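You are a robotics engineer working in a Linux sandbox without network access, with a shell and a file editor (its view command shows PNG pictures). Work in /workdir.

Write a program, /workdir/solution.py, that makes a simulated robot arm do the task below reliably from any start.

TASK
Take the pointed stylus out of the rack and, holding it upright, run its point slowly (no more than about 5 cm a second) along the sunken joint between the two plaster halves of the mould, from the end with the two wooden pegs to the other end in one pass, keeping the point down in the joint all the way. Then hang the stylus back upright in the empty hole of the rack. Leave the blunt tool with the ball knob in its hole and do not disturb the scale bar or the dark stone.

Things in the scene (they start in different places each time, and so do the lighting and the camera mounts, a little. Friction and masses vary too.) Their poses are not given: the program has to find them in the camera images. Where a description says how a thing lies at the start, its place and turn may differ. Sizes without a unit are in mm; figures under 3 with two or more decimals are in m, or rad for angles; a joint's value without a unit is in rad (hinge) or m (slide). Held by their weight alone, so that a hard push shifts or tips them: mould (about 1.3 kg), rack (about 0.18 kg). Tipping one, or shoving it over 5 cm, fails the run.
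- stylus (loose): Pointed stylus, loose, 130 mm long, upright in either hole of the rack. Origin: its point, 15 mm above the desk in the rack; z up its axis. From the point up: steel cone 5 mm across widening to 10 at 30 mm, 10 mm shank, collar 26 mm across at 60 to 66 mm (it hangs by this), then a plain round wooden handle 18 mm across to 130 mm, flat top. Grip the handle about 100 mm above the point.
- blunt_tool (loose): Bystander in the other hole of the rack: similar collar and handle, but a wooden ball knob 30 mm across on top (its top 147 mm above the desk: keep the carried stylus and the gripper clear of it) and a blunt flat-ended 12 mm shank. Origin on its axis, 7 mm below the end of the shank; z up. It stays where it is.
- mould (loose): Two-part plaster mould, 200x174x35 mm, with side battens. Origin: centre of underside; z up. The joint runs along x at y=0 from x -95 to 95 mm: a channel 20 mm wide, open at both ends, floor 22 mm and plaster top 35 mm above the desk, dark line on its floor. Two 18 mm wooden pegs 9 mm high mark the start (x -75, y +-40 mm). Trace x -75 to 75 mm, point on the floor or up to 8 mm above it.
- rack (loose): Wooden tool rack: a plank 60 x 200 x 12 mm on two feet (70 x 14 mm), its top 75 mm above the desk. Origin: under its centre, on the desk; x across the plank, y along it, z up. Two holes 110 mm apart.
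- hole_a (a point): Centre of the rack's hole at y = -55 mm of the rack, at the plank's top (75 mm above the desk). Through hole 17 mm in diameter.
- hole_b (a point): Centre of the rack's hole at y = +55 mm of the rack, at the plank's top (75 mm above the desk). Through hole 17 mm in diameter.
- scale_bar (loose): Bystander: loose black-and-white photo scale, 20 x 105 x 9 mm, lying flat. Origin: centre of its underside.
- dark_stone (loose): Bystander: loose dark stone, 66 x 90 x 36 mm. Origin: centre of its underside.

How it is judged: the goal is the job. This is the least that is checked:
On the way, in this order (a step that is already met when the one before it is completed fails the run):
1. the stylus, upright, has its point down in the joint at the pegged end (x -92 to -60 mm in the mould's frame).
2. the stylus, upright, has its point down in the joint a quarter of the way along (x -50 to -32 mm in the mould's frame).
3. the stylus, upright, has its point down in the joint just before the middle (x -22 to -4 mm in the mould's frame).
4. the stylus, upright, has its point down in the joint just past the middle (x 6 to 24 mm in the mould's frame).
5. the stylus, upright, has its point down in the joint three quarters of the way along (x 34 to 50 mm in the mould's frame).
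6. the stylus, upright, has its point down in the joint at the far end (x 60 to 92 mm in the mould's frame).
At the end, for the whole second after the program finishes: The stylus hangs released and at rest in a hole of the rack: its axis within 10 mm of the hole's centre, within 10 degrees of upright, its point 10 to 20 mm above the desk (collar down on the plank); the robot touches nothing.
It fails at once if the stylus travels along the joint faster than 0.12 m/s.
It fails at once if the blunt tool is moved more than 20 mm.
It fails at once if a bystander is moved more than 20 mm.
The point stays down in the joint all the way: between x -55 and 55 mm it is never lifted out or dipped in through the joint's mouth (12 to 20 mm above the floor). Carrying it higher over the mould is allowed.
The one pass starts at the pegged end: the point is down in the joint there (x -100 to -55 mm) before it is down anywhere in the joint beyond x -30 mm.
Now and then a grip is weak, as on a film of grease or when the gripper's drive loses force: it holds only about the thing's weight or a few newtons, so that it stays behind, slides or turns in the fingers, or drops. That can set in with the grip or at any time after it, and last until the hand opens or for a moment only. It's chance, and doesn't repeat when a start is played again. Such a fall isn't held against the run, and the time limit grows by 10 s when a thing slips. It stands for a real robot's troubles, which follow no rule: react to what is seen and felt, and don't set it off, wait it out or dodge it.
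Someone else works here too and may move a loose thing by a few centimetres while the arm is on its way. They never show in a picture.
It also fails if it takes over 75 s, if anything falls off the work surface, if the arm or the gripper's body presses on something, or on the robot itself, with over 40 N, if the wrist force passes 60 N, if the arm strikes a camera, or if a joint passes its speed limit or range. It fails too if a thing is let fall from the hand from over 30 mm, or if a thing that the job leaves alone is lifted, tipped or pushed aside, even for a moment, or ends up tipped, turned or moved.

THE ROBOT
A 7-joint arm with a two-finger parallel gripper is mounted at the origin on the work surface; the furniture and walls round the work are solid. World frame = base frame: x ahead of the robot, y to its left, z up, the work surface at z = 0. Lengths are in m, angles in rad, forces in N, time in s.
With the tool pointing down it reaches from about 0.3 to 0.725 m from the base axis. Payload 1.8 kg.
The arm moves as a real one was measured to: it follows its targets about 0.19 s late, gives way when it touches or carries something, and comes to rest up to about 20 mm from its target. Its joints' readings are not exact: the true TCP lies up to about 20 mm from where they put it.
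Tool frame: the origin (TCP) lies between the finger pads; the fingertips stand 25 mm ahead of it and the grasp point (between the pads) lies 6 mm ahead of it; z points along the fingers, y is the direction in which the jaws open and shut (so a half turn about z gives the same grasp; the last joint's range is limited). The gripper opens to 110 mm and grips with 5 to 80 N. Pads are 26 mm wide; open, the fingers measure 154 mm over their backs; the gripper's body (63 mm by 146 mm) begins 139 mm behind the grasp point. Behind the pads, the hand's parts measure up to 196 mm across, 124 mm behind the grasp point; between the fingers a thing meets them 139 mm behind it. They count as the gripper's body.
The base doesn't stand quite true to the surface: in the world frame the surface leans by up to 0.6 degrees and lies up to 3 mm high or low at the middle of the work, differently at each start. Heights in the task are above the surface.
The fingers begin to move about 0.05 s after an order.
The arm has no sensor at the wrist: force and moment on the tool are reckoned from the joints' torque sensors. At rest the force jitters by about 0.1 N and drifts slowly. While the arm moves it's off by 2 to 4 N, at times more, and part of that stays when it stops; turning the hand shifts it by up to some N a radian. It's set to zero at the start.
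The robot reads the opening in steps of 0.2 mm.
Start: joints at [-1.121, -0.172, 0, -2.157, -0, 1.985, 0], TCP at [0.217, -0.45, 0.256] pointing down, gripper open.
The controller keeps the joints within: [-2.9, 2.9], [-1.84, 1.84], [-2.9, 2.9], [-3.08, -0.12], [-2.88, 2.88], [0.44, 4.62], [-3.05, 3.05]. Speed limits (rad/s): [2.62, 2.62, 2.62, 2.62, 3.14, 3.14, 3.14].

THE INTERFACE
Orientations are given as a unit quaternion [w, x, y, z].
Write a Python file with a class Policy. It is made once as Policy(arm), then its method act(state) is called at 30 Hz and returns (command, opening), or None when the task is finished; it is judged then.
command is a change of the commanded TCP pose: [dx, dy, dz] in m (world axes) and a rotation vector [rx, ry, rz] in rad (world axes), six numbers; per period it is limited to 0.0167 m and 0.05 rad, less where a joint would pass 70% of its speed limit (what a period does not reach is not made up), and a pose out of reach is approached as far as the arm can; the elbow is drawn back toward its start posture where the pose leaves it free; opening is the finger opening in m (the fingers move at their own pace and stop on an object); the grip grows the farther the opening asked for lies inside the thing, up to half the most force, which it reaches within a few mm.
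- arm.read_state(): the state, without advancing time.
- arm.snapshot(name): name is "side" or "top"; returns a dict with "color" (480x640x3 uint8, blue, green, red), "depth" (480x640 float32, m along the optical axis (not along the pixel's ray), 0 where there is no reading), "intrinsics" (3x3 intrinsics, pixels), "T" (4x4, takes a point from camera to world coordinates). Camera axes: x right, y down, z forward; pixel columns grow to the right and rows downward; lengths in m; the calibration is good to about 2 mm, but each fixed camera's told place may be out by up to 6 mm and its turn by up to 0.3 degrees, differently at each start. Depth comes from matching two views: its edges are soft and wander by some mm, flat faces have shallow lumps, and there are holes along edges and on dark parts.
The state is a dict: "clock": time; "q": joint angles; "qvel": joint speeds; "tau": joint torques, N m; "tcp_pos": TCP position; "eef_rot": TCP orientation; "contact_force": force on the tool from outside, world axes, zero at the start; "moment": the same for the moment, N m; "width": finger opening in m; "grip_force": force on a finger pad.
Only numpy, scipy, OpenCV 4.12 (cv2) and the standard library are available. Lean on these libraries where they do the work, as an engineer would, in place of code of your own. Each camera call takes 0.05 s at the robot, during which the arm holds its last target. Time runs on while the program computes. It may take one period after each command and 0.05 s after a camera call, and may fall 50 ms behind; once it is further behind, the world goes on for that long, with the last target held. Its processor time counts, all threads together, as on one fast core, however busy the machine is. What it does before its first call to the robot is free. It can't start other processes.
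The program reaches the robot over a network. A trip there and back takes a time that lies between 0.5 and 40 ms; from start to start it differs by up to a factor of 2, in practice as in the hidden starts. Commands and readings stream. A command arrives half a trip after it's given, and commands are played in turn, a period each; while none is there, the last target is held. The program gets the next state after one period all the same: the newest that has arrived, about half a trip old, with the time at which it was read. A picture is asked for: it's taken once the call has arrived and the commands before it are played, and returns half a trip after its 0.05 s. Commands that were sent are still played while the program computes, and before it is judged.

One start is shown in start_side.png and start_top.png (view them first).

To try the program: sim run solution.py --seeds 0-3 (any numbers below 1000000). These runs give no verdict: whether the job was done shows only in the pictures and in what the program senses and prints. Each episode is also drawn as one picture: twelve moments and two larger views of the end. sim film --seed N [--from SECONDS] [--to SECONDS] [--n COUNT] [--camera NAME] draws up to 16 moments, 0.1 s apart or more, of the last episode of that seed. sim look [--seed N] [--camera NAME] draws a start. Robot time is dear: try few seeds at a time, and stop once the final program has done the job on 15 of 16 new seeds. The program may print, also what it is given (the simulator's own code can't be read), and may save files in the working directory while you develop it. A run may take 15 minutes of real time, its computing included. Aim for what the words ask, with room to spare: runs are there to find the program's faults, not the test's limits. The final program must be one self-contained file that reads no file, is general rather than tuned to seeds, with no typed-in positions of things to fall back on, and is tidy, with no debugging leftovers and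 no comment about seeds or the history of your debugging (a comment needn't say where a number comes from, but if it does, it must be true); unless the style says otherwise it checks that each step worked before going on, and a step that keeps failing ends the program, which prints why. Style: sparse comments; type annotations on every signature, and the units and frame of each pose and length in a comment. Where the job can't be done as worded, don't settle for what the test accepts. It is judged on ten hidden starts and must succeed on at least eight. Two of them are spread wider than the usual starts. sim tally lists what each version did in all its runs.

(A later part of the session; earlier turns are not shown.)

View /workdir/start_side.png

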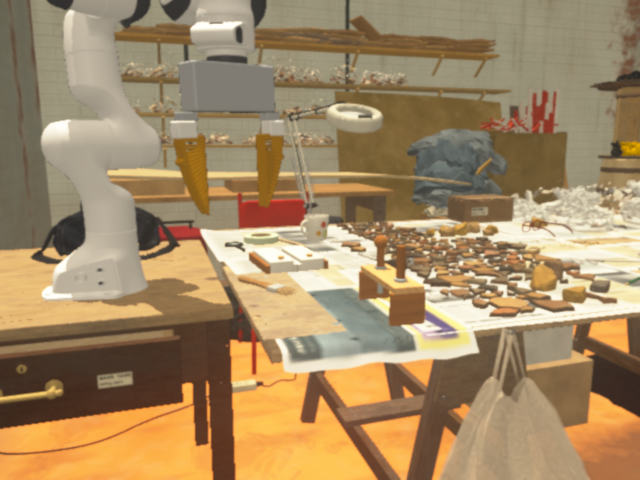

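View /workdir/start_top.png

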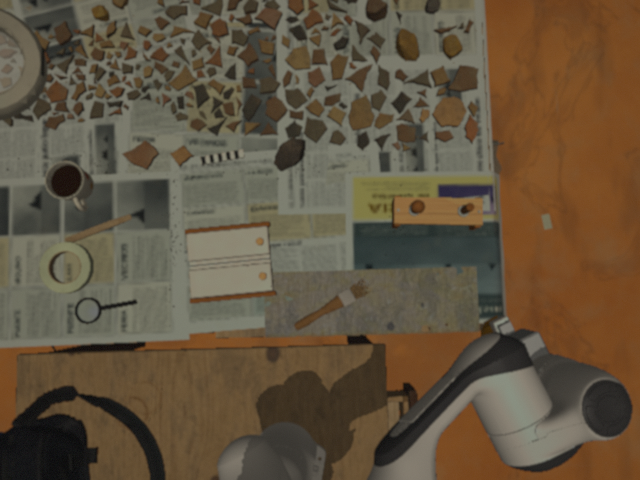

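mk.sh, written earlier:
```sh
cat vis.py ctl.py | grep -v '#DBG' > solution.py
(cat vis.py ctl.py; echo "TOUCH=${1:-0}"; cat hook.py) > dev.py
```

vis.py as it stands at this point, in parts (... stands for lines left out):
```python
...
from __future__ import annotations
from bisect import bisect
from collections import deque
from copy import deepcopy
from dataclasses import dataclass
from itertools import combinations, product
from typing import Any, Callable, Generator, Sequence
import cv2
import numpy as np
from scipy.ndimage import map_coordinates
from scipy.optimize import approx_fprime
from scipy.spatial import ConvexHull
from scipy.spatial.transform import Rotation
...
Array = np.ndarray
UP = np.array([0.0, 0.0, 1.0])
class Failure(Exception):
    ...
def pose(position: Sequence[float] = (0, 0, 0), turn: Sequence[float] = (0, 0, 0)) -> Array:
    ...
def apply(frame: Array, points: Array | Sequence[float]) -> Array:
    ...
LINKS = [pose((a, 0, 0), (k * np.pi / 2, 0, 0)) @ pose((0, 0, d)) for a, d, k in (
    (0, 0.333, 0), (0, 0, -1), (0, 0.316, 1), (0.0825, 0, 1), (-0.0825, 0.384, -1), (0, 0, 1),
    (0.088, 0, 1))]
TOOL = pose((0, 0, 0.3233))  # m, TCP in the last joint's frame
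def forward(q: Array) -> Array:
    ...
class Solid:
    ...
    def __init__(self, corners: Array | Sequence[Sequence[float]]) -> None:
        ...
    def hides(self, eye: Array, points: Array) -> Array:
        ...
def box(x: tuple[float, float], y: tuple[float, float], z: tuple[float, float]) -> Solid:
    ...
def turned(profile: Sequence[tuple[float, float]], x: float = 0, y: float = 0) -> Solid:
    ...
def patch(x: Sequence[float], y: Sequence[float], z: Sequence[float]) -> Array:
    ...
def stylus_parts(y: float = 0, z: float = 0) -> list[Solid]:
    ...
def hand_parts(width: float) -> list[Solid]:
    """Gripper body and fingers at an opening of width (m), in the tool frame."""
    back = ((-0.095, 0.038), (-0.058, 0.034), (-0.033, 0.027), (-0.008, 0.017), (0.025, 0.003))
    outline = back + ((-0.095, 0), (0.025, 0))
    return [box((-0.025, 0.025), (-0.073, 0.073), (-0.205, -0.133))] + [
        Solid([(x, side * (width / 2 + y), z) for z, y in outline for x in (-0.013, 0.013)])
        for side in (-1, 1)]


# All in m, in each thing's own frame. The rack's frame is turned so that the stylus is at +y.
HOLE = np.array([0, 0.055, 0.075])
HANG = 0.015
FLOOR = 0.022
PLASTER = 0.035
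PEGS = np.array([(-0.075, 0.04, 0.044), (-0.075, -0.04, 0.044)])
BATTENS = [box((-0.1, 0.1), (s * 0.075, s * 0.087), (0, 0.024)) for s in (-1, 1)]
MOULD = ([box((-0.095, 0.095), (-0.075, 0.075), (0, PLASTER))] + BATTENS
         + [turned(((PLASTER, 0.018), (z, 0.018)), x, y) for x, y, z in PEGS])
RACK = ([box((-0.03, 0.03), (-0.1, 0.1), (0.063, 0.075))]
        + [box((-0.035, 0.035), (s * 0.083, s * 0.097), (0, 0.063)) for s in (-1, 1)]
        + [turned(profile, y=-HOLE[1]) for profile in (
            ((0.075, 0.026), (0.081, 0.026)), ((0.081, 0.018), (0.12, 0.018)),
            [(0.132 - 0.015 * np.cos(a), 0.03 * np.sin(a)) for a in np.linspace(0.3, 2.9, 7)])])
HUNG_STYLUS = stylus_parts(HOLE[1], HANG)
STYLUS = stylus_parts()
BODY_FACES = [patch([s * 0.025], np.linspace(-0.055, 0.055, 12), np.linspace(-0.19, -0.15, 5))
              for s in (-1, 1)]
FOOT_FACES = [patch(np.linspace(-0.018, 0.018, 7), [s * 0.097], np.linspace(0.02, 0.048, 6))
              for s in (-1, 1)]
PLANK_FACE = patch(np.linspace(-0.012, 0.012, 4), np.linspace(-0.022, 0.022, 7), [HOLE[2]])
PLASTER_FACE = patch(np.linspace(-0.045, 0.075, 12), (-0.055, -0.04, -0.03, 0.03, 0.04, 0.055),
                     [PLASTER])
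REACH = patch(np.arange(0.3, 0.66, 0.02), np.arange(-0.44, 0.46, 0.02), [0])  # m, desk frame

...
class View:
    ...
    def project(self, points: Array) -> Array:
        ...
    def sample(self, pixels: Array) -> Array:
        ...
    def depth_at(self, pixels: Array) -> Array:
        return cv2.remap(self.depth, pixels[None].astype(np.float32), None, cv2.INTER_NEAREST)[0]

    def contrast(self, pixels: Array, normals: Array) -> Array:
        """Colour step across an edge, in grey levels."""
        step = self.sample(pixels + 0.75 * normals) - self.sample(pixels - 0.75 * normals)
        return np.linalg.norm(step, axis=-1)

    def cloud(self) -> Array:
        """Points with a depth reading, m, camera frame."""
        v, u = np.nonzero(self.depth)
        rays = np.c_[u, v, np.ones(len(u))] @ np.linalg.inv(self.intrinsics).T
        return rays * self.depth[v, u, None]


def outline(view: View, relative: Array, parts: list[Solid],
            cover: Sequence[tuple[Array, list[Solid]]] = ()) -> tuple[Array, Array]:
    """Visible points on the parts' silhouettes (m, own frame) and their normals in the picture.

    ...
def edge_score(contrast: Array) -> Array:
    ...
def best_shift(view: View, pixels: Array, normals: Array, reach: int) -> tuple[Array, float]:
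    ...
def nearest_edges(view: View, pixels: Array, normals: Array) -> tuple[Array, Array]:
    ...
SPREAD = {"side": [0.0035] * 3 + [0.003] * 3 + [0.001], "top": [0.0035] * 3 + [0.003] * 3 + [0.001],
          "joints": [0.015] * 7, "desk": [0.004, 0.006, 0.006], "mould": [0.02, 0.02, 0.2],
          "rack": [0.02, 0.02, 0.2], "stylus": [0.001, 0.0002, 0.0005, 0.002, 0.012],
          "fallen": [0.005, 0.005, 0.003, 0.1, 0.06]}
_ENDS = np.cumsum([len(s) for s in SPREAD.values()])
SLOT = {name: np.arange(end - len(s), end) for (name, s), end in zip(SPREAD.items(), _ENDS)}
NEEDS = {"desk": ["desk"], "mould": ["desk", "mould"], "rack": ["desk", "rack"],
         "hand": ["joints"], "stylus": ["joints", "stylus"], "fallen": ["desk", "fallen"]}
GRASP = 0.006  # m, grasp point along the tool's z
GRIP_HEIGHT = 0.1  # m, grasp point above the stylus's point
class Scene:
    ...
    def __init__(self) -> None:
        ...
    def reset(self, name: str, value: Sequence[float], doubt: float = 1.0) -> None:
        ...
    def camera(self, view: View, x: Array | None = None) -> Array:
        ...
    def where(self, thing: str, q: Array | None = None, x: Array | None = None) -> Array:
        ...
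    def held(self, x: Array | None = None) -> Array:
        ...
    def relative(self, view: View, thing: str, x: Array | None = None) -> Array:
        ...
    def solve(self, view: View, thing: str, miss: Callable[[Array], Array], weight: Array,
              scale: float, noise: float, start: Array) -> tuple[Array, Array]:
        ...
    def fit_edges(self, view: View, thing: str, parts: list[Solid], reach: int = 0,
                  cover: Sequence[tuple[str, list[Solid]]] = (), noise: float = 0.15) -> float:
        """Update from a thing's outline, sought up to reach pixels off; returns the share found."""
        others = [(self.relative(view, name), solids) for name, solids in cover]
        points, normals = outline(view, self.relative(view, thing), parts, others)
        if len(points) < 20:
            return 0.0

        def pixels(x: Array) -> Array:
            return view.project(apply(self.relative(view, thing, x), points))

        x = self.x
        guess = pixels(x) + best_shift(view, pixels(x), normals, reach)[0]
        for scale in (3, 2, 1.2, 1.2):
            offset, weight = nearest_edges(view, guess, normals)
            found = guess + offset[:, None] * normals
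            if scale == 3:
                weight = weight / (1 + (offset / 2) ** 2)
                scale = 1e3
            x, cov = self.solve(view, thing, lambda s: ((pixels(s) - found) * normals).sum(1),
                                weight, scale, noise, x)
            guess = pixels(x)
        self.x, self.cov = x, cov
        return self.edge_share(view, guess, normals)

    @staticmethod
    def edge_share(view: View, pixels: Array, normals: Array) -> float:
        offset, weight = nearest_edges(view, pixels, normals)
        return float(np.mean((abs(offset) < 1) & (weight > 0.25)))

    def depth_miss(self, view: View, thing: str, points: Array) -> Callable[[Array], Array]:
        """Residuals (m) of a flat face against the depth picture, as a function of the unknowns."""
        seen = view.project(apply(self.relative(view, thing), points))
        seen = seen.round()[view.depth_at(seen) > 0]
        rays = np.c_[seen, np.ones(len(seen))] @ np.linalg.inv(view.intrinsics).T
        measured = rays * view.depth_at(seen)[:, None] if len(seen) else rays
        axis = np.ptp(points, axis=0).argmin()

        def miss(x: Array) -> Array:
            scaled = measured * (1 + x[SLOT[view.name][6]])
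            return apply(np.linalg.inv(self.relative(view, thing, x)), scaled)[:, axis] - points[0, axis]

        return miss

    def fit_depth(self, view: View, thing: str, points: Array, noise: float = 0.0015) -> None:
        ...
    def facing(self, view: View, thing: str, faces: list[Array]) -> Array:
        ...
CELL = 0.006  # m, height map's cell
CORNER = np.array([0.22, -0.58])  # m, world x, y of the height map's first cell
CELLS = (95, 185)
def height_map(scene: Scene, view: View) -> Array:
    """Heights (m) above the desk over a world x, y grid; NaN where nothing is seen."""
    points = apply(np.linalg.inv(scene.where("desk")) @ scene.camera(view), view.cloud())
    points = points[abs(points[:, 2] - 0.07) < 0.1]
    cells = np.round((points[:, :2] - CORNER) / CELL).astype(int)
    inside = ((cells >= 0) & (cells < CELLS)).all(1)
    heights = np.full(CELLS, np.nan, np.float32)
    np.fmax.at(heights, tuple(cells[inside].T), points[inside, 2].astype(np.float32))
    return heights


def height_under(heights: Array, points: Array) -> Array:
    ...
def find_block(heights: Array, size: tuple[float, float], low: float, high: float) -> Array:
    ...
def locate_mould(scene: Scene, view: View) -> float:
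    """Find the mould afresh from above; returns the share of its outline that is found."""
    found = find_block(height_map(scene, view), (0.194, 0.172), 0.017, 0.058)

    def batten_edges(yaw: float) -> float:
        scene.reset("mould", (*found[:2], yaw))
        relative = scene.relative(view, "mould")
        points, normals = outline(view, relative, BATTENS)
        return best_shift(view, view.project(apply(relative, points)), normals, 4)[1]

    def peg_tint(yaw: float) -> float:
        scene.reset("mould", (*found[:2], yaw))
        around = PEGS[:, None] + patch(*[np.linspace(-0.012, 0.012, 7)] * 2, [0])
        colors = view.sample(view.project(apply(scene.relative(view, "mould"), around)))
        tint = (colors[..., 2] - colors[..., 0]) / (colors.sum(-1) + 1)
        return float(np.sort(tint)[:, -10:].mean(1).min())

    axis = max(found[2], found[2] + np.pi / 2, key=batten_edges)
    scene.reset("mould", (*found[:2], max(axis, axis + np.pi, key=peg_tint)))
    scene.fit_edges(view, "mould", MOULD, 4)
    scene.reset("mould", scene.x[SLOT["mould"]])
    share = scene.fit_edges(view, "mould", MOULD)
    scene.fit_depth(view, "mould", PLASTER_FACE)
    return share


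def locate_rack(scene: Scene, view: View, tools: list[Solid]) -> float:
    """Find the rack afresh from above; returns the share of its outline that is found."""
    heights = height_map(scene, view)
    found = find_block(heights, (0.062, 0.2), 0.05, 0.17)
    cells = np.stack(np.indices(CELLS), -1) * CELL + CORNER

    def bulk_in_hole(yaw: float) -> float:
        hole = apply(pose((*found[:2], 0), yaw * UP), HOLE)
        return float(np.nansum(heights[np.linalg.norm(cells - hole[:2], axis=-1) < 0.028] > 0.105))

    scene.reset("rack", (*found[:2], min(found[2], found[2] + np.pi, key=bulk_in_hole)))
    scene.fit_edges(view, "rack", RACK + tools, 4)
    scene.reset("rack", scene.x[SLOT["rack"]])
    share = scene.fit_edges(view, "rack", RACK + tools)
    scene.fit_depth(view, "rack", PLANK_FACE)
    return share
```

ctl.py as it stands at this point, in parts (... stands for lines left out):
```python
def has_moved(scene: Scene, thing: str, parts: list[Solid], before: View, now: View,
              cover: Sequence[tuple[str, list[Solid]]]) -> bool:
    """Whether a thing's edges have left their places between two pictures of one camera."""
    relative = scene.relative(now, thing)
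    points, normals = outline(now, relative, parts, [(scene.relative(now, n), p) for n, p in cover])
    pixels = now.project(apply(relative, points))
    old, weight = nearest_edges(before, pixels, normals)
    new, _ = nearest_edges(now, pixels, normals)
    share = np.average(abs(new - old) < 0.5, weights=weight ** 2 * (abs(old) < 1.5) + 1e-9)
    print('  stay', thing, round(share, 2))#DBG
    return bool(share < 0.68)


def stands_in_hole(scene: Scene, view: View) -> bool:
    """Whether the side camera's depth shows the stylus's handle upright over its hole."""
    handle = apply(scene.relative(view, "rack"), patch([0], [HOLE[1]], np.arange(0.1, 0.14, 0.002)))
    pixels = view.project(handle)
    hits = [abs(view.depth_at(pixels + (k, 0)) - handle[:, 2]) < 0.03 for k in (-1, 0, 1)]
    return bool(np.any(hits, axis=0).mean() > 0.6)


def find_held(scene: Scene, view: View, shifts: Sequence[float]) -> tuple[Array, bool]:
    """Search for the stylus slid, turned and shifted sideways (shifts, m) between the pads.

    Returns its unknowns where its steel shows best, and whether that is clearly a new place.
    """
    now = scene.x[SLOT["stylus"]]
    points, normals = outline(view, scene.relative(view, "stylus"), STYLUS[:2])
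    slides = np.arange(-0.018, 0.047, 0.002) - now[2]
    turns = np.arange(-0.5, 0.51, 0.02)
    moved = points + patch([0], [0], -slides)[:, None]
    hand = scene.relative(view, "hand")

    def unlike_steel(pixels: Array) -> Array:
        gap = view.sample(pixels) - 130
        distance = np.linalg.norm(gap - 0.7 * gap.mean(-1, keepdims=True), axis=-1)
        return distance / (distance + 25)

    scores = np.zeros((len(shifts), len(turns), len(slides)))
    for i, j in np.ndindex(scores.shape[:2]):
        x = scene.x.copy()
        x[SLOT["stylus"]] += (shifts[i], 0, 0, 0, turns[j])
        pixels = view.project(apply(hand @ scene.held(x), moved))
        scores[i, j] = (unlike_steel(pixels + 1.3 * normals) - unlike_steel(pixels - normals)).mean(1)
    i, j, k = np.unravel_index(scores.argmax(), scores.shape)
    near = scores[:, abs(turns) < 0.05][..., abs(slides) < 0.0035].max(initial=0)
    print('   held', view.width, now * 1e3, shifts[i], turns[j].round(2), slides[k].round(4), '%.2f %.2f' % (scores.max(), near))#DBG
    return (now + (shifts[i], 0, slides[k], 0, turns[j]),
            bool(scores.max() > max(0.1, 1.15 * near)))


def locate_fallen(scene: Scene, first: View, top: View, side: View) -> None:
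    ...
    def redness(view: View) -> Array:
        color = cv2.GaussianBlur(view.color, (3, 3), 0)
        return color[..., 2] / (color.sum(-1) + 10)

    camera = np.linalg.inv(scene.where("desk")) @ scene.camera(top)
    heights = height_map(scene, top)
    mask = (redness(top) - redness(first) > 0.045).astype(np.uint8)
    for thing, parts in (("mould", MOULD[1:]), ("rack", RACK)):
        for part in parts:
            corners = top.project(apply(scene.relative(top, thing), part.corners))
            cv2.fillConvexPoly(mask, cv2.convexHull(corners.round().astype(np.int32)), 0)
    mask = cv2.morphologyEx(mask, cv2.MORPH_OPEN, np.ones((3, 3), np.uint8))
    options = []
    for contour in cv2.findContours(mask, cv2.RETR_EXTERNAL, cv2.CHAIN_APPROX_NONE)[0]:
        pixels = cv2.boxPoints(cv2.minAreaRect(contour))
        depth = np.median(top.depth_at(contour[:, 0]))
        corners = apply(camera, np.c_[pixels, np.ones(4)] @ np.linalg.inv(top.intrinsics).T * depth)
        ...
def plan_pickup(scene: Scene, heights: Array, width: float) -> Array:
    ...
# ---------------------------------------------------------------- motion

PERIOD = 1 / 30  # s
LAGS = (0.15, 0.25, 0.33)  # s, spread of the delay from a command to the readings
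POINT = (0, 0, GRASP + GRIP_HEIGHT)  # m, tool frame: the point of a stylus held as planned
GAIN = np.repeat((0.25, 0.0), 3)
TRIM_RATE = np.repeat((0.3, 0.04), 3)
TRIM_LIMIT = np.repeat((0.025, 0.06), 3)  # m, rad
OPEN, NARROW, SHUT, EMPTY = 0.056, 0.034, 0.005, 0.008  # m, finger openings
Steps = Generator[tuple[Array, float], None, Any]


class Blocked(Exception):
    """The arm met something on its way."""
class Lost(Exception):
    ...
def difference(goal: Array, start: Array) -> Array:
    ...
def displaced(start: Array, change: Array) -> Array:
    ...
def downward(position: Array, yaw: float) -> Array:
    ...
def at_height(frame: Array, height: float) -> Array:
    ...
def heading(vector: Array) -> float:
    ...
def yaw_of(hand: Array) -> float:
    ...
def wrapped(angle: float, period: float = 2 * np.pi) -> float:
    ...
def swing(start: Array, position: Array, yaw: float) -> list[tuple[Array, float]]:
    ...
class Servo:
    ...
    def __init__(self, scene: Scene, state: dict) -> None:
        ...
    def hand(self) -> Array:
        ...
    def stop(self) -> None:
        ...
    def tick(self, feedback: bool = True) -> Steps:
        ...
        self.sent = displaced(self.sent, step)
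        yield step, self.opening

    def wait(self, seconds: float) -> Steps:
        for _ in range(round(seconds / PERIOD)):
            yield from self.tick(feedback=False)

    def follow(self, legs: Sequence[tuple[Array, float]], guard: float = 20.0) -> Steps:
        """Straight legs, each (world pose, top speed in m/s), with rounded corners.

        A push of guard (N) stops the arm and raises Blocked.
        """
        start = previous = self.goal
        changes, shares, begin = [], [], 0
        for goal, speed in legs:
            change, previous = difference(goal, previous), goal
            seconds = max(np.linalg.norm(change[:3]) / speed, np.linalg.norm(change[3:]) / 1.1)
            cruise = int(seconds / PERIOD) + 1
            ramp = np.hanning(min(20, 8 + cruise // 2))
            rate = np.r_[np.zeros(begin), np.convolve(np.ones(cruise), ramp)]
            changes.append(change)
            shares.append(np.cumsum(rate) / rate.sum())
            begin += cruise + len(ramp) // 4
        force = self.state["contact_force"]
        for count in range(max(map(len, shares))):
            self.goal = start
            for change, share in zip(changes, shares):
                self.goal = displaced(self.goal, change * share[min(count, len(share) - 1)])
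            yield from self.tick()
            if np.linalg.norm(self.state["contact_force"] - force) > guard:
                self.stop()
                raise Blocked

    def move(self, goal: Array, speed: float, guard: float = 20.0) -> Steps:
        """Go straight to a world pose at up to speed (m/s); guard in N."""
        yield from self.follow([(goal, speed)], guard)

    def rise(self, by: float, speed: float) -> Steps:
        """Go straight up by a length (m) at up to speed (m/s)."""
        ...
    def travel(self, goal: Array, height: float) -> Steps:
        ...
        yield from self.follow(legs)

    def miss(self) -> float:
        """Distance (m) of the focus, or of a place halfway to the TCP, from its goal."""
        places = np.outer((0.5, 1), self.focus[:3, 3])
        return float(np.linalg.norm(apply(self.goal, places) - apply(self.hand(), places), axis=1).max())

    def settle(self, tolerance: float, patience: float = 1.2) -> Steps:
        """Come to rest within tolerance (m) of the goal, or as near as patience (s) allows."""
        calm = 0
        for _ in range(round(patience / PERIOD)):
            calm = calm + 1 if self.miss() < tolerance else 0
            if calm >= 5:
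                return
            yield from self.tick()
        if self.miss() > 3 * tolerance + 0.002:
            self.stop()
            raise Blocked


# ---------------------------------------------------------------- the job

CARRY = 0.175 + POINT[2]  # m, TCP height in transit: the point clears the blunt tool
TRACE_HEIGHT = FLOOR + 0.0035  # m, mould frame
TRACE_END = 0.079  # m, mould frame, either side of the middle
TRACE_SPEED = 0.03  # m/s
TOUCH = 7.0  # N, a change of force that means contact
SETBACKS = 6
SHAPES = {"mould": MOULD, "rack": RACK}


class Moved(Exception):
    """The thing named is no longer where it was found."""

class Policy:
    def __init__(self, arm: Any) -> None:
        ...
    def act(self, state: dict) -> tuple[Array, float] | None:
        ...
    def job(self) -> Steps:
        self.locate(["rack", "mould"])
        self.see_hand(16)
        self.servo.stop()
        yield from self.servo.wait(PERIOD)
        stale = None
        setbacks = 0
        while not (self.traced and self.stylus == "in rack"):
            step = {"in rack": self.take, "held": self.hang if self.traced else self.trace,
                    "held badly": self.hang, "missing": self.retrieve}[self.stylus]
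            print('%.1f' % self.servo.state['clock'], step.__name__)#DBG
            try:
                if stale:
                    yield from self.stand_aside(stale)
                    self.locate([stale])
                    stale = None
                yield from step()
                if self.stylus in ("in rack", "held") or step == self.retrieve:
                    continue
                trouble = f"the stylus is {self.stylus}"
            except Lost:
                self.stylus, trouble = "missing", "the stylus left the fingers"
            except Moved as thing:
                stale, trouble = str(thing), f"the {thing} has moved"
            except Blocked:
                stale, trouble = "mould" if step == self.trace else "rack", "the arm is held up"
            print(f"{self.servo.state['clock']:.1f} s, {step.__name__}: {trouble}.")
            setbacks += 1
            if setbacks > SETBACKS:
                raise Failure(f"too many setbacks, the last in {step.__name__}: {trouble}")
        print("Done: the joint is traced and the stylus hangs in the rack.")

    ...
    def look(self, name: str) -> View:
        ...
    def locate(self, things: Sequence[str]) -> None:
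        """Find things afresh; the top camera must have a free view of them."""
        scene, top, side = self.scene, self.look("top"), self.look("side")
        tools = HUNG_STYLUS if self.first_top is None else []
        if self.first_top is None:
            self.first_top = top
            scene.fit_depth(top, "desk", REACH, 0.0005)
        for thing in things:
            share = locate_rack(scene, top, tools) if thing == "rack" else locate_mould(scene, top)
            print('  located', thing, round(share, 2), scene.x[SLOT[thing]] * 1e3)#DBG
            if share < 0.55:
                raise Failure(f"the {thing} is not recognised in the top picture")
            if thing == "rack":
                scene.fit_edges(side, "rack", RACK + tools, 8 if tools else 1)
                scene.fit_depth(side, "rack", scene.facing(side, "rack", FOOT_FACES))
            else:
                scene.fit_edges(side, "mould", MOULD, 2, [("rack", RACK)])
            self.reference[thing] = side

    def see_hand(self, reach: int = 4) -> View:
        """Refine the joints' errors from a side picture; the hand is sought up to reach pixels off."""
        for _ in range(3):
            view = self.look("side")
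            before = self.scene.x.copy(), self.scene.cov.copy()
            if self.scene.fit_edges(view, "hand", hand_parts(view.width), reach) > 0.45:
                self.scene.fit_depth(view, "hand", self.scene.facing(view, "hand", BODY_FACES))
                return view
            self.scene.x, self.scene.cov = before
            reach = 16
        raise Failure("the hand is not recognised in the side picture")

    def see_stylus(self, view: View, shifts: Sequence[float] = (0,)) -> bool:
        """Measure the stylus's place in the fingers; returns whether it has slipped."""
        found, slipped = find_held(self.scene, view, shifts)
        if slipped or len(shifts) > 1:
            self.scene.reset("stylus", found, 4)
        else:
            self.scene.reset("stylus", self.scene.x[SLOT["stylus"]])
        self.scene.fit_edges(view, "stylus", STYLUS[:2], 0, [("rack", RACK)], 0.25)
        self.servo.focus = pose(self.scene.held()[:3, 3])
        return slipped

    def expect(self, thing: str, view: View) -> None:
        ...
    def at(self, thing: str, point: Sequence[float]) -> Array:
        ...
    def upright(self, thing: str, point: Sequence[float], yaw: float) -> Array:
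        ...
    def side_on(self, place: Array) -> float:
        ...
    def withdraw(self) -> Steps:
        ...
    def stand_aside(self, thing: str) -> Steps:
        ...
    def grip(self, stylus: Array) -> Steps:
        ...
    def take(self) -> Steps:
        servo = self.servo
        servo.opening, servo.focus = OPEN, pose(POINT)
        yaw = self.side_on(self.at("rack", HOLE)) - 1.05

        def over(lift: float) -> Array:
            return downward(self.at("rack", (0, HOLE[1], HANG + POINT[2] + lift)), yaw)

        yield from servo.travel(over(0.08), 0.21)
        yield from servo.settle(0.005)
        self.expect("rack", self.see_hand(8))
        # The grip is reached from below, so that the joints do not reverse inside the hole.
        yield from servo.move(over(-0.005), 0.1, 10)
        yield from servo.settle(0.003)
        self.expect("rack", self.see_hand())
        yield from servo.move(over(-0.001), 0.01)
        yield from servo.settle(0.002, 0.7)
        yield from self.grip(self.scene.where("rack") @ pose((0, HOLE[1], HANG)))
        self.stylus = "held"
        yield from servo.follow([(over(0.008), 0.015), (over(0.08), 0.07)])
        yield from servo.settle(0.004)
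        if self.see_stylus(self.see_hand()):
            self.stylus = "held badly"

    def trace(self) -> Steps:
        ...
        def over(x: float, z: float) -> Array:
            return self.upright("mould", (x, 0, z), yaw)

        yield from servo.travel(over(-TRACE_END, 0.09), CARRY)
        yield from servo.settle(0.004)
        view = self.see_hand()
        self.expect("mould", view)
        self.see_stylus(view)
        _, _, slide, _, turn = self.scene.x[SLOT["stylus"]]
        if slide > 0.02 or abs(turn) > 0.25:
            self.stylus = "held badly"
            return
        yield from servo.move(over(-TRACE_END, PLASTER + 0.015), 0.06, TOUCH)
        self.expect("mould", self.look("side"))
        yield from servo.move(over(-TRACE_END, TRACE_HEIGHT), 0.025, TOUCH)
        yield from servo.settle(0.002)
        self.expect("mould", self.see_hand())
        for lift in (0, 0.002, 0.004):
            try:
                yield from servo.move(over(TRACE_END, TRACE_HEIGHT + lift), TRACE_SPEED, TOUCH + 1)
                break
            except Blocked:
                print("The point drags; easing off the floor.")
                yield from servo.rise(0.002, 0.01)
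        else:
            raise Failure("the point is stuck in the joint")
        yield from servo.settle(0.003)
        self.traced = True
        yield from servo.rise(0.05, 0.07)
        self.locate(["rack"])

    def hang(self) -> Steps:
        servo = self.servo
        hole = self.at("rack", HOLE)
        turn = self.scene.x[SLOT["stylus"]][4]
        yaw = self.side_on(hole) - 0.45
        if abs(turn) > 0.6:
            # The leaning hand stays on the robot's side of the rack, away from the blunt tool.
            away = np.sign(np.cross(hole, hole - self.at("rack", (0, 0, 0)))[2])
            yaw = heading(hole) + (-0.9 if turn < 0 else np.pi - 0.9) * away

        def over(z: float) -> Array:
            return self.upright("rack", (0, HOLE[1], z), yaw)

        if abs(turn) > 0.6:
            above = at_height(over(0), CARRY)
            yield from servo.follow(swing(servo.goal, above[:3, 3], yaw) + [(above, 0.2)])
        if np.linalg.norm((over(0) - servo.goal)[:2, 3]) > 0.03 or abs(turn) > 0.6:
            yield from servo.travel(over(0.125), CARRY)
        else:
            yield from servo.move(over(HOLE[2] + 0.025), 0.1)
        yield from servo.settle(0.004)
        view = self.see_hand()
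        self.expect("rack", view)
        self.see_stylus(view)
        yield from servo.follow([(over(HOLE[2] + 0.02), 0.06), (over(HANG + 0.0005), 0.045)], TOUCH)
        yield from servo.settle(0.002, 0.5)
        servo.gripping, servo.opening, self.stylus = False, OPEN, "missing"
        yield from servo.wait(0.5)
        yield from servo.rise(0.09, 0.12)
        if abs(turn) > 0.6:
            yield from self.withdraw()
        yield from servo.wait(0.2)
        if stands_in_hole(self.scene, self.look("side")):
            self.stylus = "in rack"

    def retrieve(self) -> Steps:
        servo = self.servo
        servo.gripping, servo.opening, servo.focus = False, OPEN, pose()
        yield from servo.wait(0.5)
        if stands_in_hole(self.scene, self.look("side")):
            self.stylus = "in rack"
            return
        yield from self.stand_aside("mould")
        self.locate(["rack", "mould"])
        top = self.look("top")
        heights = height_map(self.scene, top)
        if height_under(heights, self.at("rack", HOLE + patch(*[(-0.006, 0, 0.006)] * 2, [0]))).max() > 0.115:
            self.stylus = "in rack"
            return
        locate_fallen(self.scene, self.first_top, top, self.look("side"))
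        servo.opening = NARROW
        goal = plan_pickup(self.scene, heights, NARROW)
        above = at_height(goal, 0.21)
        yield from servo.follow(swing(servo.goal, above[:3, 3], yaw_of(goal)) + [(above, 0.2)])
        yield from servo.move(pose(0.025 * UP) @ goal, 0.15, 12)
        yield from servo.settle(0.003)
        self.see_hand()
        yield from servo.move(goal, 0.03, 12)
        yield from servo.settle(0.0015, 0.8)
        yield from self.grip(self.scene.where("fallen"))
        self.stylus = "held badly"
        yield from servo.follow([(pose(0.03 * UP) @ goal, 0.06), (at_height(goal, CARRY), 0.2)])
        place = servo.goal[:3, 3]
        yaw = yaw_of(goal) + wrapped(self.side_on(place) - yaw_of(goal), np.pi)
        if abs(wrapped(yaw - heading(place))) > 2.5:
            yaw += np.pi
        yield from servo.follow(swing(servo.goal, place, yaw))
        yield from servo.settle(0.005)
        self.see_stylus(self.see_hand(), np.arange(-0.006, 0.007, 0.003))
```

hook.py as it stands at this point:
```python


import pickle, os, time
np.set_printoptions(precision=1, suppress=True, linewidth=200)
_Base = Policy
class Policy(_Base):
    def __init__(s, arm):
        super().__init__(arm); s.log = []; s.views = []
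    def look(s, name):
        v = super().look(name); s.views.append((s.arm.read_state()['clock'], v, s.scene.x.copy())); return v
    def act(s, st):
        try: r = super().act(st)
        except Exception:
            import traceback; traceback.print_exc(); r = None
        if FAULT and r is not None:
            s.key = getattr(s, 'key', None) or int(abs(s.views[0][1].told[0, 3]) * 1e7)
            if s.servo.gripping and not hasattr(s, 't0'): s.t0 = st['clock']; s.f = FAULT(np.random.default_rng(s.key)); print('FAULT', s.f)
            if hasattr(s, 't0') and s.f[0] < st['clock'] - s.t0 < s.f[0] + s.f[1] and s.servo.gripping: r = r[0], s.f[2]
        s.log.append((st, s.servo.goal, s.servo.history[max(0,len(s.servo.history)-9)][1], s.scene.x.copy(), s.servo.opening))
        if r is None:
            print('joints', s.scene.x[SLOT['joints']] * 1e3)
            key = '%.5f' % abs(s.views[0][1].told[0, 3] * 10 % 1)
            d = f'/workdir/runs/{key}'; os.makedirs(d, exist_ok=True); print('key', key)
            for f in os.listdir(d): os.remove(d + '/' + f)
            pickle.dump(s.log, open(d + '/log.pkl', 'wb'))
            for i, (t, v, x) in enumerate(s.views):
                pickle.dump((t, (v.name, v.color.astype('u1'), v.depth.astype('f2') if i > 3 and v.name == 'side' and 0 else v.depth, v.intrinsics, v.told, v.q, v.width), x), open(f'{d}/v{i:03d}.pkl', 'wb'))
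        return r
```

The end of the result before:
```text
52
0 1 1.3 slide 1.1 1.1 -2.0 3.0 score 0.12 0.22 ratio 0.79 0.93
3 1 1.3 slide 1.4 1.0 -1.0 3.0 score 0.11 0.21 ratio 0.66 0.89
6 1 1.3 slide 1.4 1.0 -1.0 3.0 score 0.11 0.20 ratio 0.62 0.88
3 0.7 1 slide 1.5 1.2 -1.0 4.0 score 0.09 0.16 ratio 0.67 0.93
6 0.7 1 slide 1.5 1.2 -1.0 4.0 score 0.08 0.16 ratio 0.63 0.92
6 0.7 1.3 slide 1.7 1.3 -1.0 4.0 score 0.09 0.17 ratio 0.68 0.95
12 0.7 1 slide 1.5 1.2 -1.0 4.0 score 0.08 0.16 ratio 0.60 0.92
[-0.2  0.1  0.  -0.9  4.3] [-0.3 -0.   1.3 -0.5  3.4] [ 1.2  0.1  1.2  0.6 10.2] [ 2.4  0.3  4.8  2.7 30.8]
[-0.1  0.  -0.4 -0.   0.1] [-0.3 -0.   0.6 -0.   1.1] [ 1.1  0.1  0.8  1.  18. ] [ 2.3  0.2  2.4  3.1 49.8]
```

```bash
cd /workdir; python3 - <<'E'
def rep(s,a,b):
    assert a in s,a
    return s.replace(a,b)
s=open('vis.py').read()
s=rep(s,'''BODY_FACES = [patch([s * 0.025], np.linspace(-0.055, 0.055, 12), np.linspace(-0.19, -0.15, 5))
              for s in (-1, 1)]''','''BODY_FACES = [patch(x, y, np.linspace(-0.19, -0.15, 5)) for s in (-1, 1) for x, y in (
    ([s * 0.025], np.linspace(-0.055, 0.055, 12)), (np.linspace(-0.01, 0.01, 5), [s * 0.073]))]''')
a=s.index('    def depth_miss');b=s.index('CELL = ')
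s=s[:a]+'''    def fit_depth(self, view: View, thing: str, faces: list[Array], noise: float = 0.002) -> None:
        """Update from the depth (noise in m) of the flat face turned most to the camera.

        Each face is a grid of points (m) in the thing's frame, square to one of its axes.
        """
        relative = self.relative(view, thing)
        eye = np.linalg.inv(relative)[:3, 3]

        def squareness(face: Array) -> float:
            axis, sight = np.ptp(face, axis=0).argmin(), eye - face.mean(0)
            return sight[axis] * np.copysign(1, face[0, axis]) / np.linalg.norm(sight)

        face = max(faces, key=squareness)
        axis = np.ptp(face, axis=0).argmin()
        pixels = view.project(apply(relative, face)).round()
        depth = view.depth_at(pixels)
        measured = view.unproject(pixels, depth)[abs(depth - apply(relative, face)[:, 2]) < 0.04]
        if squareness(face) < 0.6 or len(measured) < len(face) / 3:
            return

        def miss(x: Array) -> Array:
            scaled = measured * (1 + x[SLOT[view.name][6]])
            return apply(np.linalg.inv(self.relative(view, thing, x)), scaled)[:, axis] - face[0, axis]

        x = self.x
        for scale in (0.03, 0.01, 0.008):
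            x, cov = self.solve(view, thing, miss, np.ones(1), scale, noise, x)
        self.x, self.cov = x, cov


'''+s[b:]
s=rep(s,'''    def cloud(self) -> Array:
        """Points with a depth reading, m, camera frame."""
        v, u = np.nonzero(self.depth)
        rays = np.c_[u, v, np.ones(len(u))] @ np.linalg.inv(self.intrinsics).T
        return rays * self.depth[v, u, None]
''','''    def unproject(self, pixels: Array, depth: Array) -> Array:
        """Points (m, camera frame) at pixels and depths (m)."""
        return np.c_[pixels, np.ones(len(pixels))] @ np.linalg.inv(self.intrinsics).T * depth[:, None]
''')
s=rep(s,'''    points = apply(np.linalg.inv(scene.where("desk")) @ scene.camera(view), view.cloud())
''','''    v, u = np.nonzero(view.depth)
    points = apply(np.linalg.inv(scene.where("desk")) @ scene.camera(view),
                   view.unproject(np.c_[u, v], view.depth[v, u]))
''')
s=rep(s,'"mould", PLASTER_FACE)','"mould", [PLASTER_FACE])');s=rep(s,'"rack", PLANK_FACE)','"rack", [PLANK_FACE])')
s=rep(s,'''        return self.edge_share(view, guess, normals)

    @staticmethod
    def edge_share(view: View, pixels: Array, normals: Array) -> float:
        offset, weight = nearest_edges(view, pixels, normals)
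''','''        offset, weight = nearest_edges(view, guess, normals)
''')
s=rep(s,'''        for scale in (3, 2, 1.2, 1.2):
            offset, weight = nearest_edges(view, guess, normals)
            found = guess + offset[:, None] * normals
            if scale == 3:
                weight = weight / (1 + (offset / 2) ** 2)
                scale = 1e3
''','''        for scale in (np.inf, 2, 1.2, 1.2):
            offset, weight = nearest_edges(view, guess, normals)
            found = guess + offset[:, None] * normals
            if scale == np.inf:
                weight = weight / (1 + (offset / 2) ** 2)
''')
open('vis.py','w').write(s)

s=open('ctl.py').read()
s=rep(s,'''    pixels = now.project(apply(relative, points))
    old,''','''    if len(points) < 10:
        return False
    pixels = now.project(apply(relative, points))
    old,''').replace("share < 0.68","share < 0.7")
s=rep(s,"corners = apply(camera, np.c_[pixels, np.ones(4)] @ np.linalg.inv(top.intrinsics).T * depth)","corners = apply(camera, top.unproject(pixels, np.full(4, depth)))")
s=rep(s,'''    points, normals = outline(view, scene.relative(view, "stylus"), STYLUS[:2])
    slides = np.arange(-0.018, 0.047, 0.002) - now[2]
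    turns = np.arange(-0.5, 0.51, 0.02)
    moved = points + patch([0], [0], -slides)[:, None]
''','''    points, normals = outline(view, scene.relative(view, "stylus"), STEEL)
    weights = 1 + 3 * normals[:, 1] ** 2  # the few edges across the axis show a slide
    slides = np.arange(-0.018, 0.047, 0.0015) - now[2]
    turns = np.arange(-0.5, 0.51, 0.02) / (2 if len(shifts) > 1 else 1)
    moved = points + patch([0], [0], -slides - STEEL_BIAS)[:, None]
''')
s=rep(s,'''        scores[i, j] = (unlike_steel(pixels + 1.3 * normals) - unlike_steel(pixels - normals)).mean(1)''','''        step = unlike_steel(pixels + 1.3 * normals) - unlike_steel(pixels - normals)
        scores[i, j] = np.average(step, 1, weights)''')
s=rep(s,"abs(slides) < 0.0035","abs(slides) < 0.0025");s=rep(s,"max(0.1, 1.15 * near)","max(0.08, 1.1 * near)")
s=rep(s,'''def find_held(''','''STEEL = STYLUS[:2]
STEEL_BIAS = 0.001  # m, how much too low the colour search puts the stylus


def find_held(''')
s=rep(s,"TRIM_LIMIT = np.repeat((0.025, 0.06), 3)","TRIM_LIMIT = np.repeat((0.1, 0.3), 3)")
s=s.replace("guard: float = 20.0","guard: float = 28.0").replace("change[3:]) / 1.1","change[3:]) / 1.2")
a=s.index('    def settle');b=s.index('# ---------------------------------------------------------------- the job')
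s=s[:a]+'''    def settle(self, tolerance: float, patience: float = 1.0) -> Steps:
        """Come to rest within tolerance (m) of the goal; after patience (s), twice that will do."""
        calm, force = 0, self.state["contact_force"]
        for count in range(round((patience + 2) / PERIOD)):
            allowed = tolerance * (1 if count * PERIOD < patience else 2)
            calm = calm + 1 if self.miss() < allowed else 0
            if calm >= 5:
                return
            if np.linalg.norm(self.state["contact_force"] - force) > 12:
                break
            yield from self.tick()
        self.stop()
        raise Blocked


'''+s[b:]
s=rep(s,'"desk", REACH,','"desk", [REACH],')
s=rep(s,'scene.facing(side, "rack", FOOT_FACES)','FOOT_FACES');s=rep(s,'self.scene.facing(view, "hand", BODY_FACES)','BODY_FACES')
s=s.replace("see_hand(16)","see_hand(18)").replace("reach = 16","reach = 22")
s=rep(s,'''        if slipped or len(shifts) > 1:
            self.scene.reset("stylus", found, 4)
        else:
            self.scene.reset("stylus", self.scene.x[SLOT["stylus"]])
        self.scene.fit_edges(view, "stylus", STYLUS[:2], 0,''','''        doubt = 3 if slipped or len(shifts) > 1 else 1
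        self.scene.reset("stylus", found if slipped else self.scene.x[SLOT["stylus"]], doubt)
        self.scene.fit_edges(view, "stylus", STEEL, 0,''')
s=rep(s,"near = scores[:, abs(turns)","near = scores[np.abs(shifts).argmin(), abs(turns)")
s=rep(s,'''        yield from servo.travel(over(0.08), 0.21)
        yield from servo.settle(0.005)
        self.expect("rack", self.see_hand(8))
''','''        if np.linalg.norm((over(0) - servo.goal)[:3, 3]) > 0.04:
            yield from servo.travel(over(0.08), 0.21)
            yield from servo.settle(0.005)
            self.expect("rack", self.see_hand(8))
''')
s=rep(s,'''(over(0.08), 0.07)])
        yield from servo.settle(0.004)
        if self.see_stylus(self.see_hand()):''','''(over(0.06), 0.07),
                                 (over(0.11), 0.12)])
        yield from servo.settle(0.005, 0.5)
        if self.see_stylus(self.see_hand()) or servo.state["grip_force"] < WEAK:''')
s=rep(s,"SETBACKS = 6","WEAK = 15.0  # N, a pad force below this is a failing grip\nSETBACKS = 6")
s=rep(s,'''        yield from servo.settle(0.003)
        self.traced = True
        yield from servo.rise(0.05, 0.07)
        self.locate(["rack"])
''','''        yield from servo.settle(0.003)
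        self.traced = True
        yield from servo.rise(0.025, 0.06)
''')
a=s.index('    def hang');b=s.index('    def retrieve')
s=s[:a]+'''    def hang(self) -> Steps:
        servo = self.servo
        hole = self.at("rack", HOLE)
        turn = self.scene.x[SLOT["stylus"]][4]
        leaning = abs(turn) > 0.6
        yaw = self.side_on(hole) - 0.45
        if leaning:
            # The hand leans to the robot's side of the rack and away from the blunt tool.
            away = np.sign(np.cross(hole, hole - self.at("rack", (0, 0, 0)))[2])
            yaw = heading(hole) + (-0.9 if turn < 0 else np.pi - 0.9) * away

        def over(z: float) -> Array:
            return self.upright("rack", (0, HOLE[1], z), yaw)

        if leaning:
            above = at_height(over(0), CARRY)
            yield from servo.follow(swing(servo.goal, above[:3, 3], yaw)
                                    + [(above, 0.2), (over(0.125), 0.2)])
        else:
            yield from servo.travel(over(0.125), CARRY)
        yield from servo.settle(0.004)
        view = self.see_hand()
        self.expect("rack", view)
        self.see_stylus(view, np.arange(-0.006, 0.007, 0.003) if leaning else (0,))
        try:
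            yield from servo.follow([(over(HOLE[2] + 0.02), 0.06), (over(HANG + 0.001), 0.045)], TOUCH)
            yield from servo.wait(0.4)
        except Blocked:
            if self.scene.where("stylus", servo.state["q"])[2, 3] > hole[2] - 0.025:
                raise
        servo.gripping, servo.opening, self.stylus = False, OPEN, "out of sight"
        yield from servo.wait(0.5)
        if not (self.traced or leaning):
            self.stylus = "in rack"  # gripping it again is the check
            return
        yield from servo.rise(0.09, 0.12)
        if leaning:
            yield from servo.follow(swing(servo.goal, at_height(servo.goal, 0.21)[:3, 3], yaw_of(servo.goal)))
        yield from servo.wait(0.2)
        if stands_in_hole(self.scene, self.look("side")):
            self.stylus = "in rack"

'''+s[b:]
s=s.replace('"missing"','"out of sight"')
a=s.index('        place = servo.goal[:3, 3]\n')
s=s[:a]
s=rep(s,'''        yield from servo.follow([(pose(0.03 * UP) @ goal, 0.06), (at_height(goal, CARRY), 0.2)])''','''        yield from servo.follow([(pose(0.02 * UP) @ goal, 0.06), (at_height(goal, 0.24), 0.2)])''')
s=rep(s,'''            yield from servo.follow(swing(servo.goal, at_height(servo.goal, 0.21)[:3, 3], yaw_of(servo.goal)))''','''            yield from servo.move(downward(servo.goal[:3, 3], yaw), 0.2)''')
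s=rep(s,'''            yield from servo.travel(over(0.08), 0.21)
''','''            yield from servo.follow(swing(at_height(servo.goal, max(0.21, servo.goal[2, 3])),
                                          over(0.08)[:3, 3], yaw))
''') if 0 else s
open('ctl.py','w').write(s)
s=open('hook.py').read()
s=s.replace("        if r is None:\n","        if r is None or (st['clock'] > 74.3 and not hasattr(s, 'saved')):\n            s.saved = 1\n")
open('hook.py','w').write(s)
E
sh mk.sh;  sim run dev.py --seeds 20-27 > o.txt; cat o.txt | grep -v drawn
```

```text
seed 20: ran (51.96 s, 2.51 s of it while the program computed)
  peaks (forces smoothed over 0.04 s; joint_speed as a share of its limit): {'wrist_N': 6.85, 'joint_speed': 0.34}
  printed:
      located rack 0.86 [ 484.  -334.4  292.1]
      located mould 0.84 [ 525.6  177.6 1594.4]
    0.7 take
      stay rack 0.99
      stay rack 0.98
       held 0.0152 [-0.7  0.  -1.2  0.  -0.2] 0 -0.14 0.0027 0.12 0.09
    9.4 s, take: the stylus is held badly.
    9.4 hang
      stay rack 0.68
    11.2 s, hang: the rack has moved.
    11.2 hang
      located rack 0.87 [ 481.9 -333.2  299.5]
      stay rack 0.98
       held 0.0152 [   1.2   -0.1    1.3    0.9 -112.7] 0 -0.02 0.0002 0.14 0.14
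    18.7 s, hang: the arm is held up.
    18.7 hang
      located rack 0.87 [ 482.1 -332.9  299.2]
      stay rack 0.98
       held 0.0152 [   1.3   -0.2    1.3    0.9 -112.1] 0 -0.04 0.0002 0.15 0.15
    26.7 s, hang: the arm is held up.
    26.7 hang
      located rack 0.87 [ 482.3 -332.4  299. ]
      stay rack 0.98
       held 0.0152 [   1.4   -0.2    1.3    0.9 -111.4] 0 -0.04 0.0002 0.14 0.14
    34.6 s, hang: the arm is held up.
    34.6 hang
      located rack 0.86 [ 484.2 -335.5  294.2]
      stay rack 0.99
       held 0.0152 [   1.5   -0.2    1.3    0.9 -110.1] 0 -0.08 0.0002 0.13 0.11
    42.4 s, hang: the arm is held up.
    42.4 hang
      located rack 0.85 [ 484.8 -335.6  293.9]
      stay rack 0.99
       held 0.0152 [   3.    -0.2    1.2    1.1 -168.4] 0 -0.08 0.0003 0.13 0.11
    50.5 s, hang: the arm is held up.
    Stopped: too many setbacks, the last in hang: the arm is held up.
    joints [  5.9  -3.8   4.  -13.2  29.4   1.5  14.1]
    key 0.72348
seed 21: ran (35.84 s, 0.98 s of it while the program computed)
  peaks (forces smoothed over 0.04 s; joint_speed as a share of its limit): {'wrist_N': 2.9, 'joint_speed': 0.28}
  printed:
      located rack 0.88 [ 529.7 -260.7 6051.1]
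      located mould 0.91 [ 449.   210.5 1157.3]
    0.9 take
      stay rack 1.0
      stay rack 0.95
       held 0.0152 [  0.2   0.   -1.2   0.  -10.4] 0 0.04 -0.0003 0.26 0.26
    10.2 trace
      stay mould 0.93
       held 0.0152 [ 0.6 -0.  -1.1  0.2 -6.3] 0 0.02 -0.0019 0.24 0.24
      stay mould 0.95
      stay mould 0.95
    24.4 hang
      stay rack 0.94
       held 0.0152 [ 1.  -0.  -1.1  0.2 -2.9] 0 0.0 -0.0004 0.22 0.22
    Done: the joint is traced and the stylus hangs in the rack.
    joints [ 2.9  4.1  7.5 -9.1 22.   2.7 25.9]
    key 0.85793
seed 22: ran (36.51 s, 0.94 s of it while the program computed)
  peaks (forces smoothed over 0.04 s; joint_speed as a share of its limit): {'wrist_N': 3.3, 'joint_speed': 0.28}
  printed:
      located rack 0.84 [ 526.4 -121.6 3339.3]
      located mould 0.96 [ 538.   185.7 1717.8]
    0.8 take
      stay rack 0.96
      stay rack 0.94
       held 0.0152 [ -1.4   0.   -0.8   0.  -11.1] 0 -0.04 0.0008 0.19 0.19
    11.0 trace
      stay mould 0.95
       held 0.0152 [ -1.8   0.   -0.7  -0.2 -14. ] 0 0.0 0.0022 0.16 0.16
      stay mould 0.94
      stay mould 0.94
    25.0 hang
      stay rack 0.71
       held 0.0152 [ -1.9   0.   -0.6  -0.2 -15. ] 0 0.0 0.0006 0.20 0.20
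    Done: the joint is traced and the stylus hangs in the rack.
    joints [  4.9   0.1   2.6 -10.6  30.5   0.9  20.2]
    key 0.82331
seed 23: ran (39.75 s, 0.92 s of it while the program computed)
  peaks (forces smoothed over 0.04 s; joint_speed as a share of its limit): {'wrist_N': 2.71, 'joint_speed': 0.27}; upsets: ['mould was moved 27 mm at 11.2 s']
  printed:
      located rack 0.9 [ 483.7 -175.7 2971. ]
      located mould 0.91 [ 516.3  156.  1181.4]
    0.6 take
      stay rack 0.99
      stay rack 0.98
       held 0.0152 [-0.7  0.  -1.1  0.  -2.3] 0 0.02 -0.0004 0.19 0.19
    9.3 trace
      stay mould 0.13
    12.3 s, trace: the mould has moved.
    12.3 trace
      located mould 0.92 [ 538.1  176.5 1179.4]
      stay mould 0.88
       held 0.0152 [-0.5 -0.  -1.1  0.1  0.1] 0 0.0 0.0011 0.17 0.17
      stay mould 0.88
      stay mould 0.88
    28.4 hang
      stay rack 0.9
       held 0.0152 [-0.6 -0.  -1.1  0.1 -0.8] 0 0.0 -0.0004 0.16 0.16
    Done: the joint is traced and the stylus hangs in the rack.
    joints [  6.6   1.3   3.  -12.4  24.2   1.2  19. ]
    key 0.52605
seed 24: ran (45.39 s, 1.59 s of it while the program computed)
  peaks (forces smoothed over 0.04 s; joint_speed as a share of its limit): {'wrist_N': 3.19, 'joint_speed': 0.26}; upsets: ['mould was moved 35 mm at 12.2 s']
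  printed:
      located rack 0.9 [ 427.3 -232.4 6032.7]
      located mould 0.97 [ 410.1  202.6 1577.3]
    0.9 take
      stay rack 0.98
      stay rack 0.93
       held 0.0152 [-0.1  0.  -1.4  0.  -6.8] 0 0.0 -0.0001 0.22 0.22
    9.9 trace
      stay mould 0.26
    13.1 s, trace: the mould has moved.
    13.1 trace
      located mould 0.97 [ 382.5  188.9 1573.6]
      stay mould 0.93
       held 0.0152 [ 0.1 -0.  -1.3  0.  -5.1] 0 0.0 0.0013 0.26 0.26
      stay mould 0.94
      stay mould 0.94
    29.4 hang
      stay rack 0.94
       held 0.0152 [-0.2 -0.  -1.2  0.  -6.5] 0 0.0 -0.0003 0.20 0.20
    38.8 s, hang: the stylus is out of sight.
    38.8 retrieve
      located rack 0.92 [ 431.4 -236.9 6028.9]
      located mould 0.96 [ 382.6  188.7 1573.5]
    Done: the joint is traced and the stylus hangs in the rack.
    joints [  5.1   7.6   6.1 -10.7  23.3   2.7  27.7]
    key 0.64116
seed 25: ran (33.83 s, 0.72 s of it while the program computed)
  peaks (forces smoothed over 0.04 s; joint_speed as a share of its limit): {'wrist_N': 2.76, 'joint_speed': 0.31}
  printed:
      located rack 0.86 [ 521.2 -222.1  172.3]
      located mould 0.88 [ 491.5   52.1 1441.2]
    0.8 take
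      stay rack 0.99
      stay rack 0.98
       held 0.0152 [-0.8  0.  -1.2  0.  -8.1] 0 0.0 -0.0003 0.20 0.20
    9.8 trace
      stay mould 0.97
       held 0.0152 [-0.9  0.  -1.2 -0.  -8.2] 0 -0.02 0.0027 0.14 0.14
      stay mould 0.96
      stay mould 0.95
    23.2 hang
      stay rack 1.0
       held 0.0152 [ -1.1   0.   -1.1  -0.  -10.4] 0 0.0 -0.0004 0.21 0.21
    Done: the joint is traced and the stylus hangs in the rack.
    joints [ 4.6  4.9  4.9 -9.5 23.1 -1.6 32.1]
    key 0.66734
seed 26: ran (36.41 s, 0.88 s of it while the program computed)
  peaks (forces smoothed over 0.04 s; joint_speed as a share of its limit): {'wrist_N': 2.53, 'joint_speed': 0.33}
  printed:
      located rack 0.83 [ 582.3 -285.1 2944.5]
      located mould 0.83 [ 470.3    7.3 1778.7]
    1.0 take
      stay rack 0.88
      stay rack 0.9
       held 0.0152 [-0.   0.  -1.   0.   0.9] 0 0.06 -0.0005 0.29 0.29
    11.3 trace
      stay mould 0.91
       held 0.0152 [ 0.4 -0.  -1.   0.2  5.1] 0 0.04 -0.0005 0.23 0.23
      stay mould 0.9
      stay mould 0.89
    25.1 hang
      stay rack 0.8
       held 0.0152 [ 0.8 -0.  -1.   0.1  8.6] 0 0.02 -0.0005 0.25 0.25
    Done: the joint is traced and the stylus hangs in the rack.
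    joints [  6.2   2.3   1.5 -13.2  23.7   2.6  27.9]
    key 0.55442
seed 27: ran (39.73 s, 1.34 s of it while the program computed)
  peaks (forces smoothed over 0.04 s; joint_speed as a share of its limit): {'wrist_N': 2.67, 'joint_speed': 0.28}; upsets: ['mould was moved 32 mm at 11.9 s']
  printed:
      located rack 0.88 [ 498.8 -104.9 3358.2]
      located mould 0.83 [ 523.3  130.2 1507.4]
    1.0 take
      stay rack 0.93
      stay rack 0.94
       held 0.0152 [ -0.8   0.   -1.4   0.  -11.9] 0 0.02 -0.0001 0.28 0.28
    9.9 trace
      stay mould 0.23
    13.1 s, trace: the mould has moved.
    13.1 trace
      located mould 0.9 [ 494.7  150.4 1503.8]
      stay mould 0.87
       held 0.0152 [-0.6 -0.  -1.4  0.1 -9.2] 0 0.0 0.0014 0.23 0.23
      stay mould 0.85
      stay mould 0.84
    29.4 hang
      stay rack 0.92
       held 0.0152 [-0.5 -0.  -1.3  0.1 -8.9] 0 0.0 -0.0002 0.25 0.25
    Done: the joint is traced and the stylus hangs in the rack.
    joints [  4.1   1.    3.  -12.1  28.   -1.   24.7]
    key 0.53595
8 run
```

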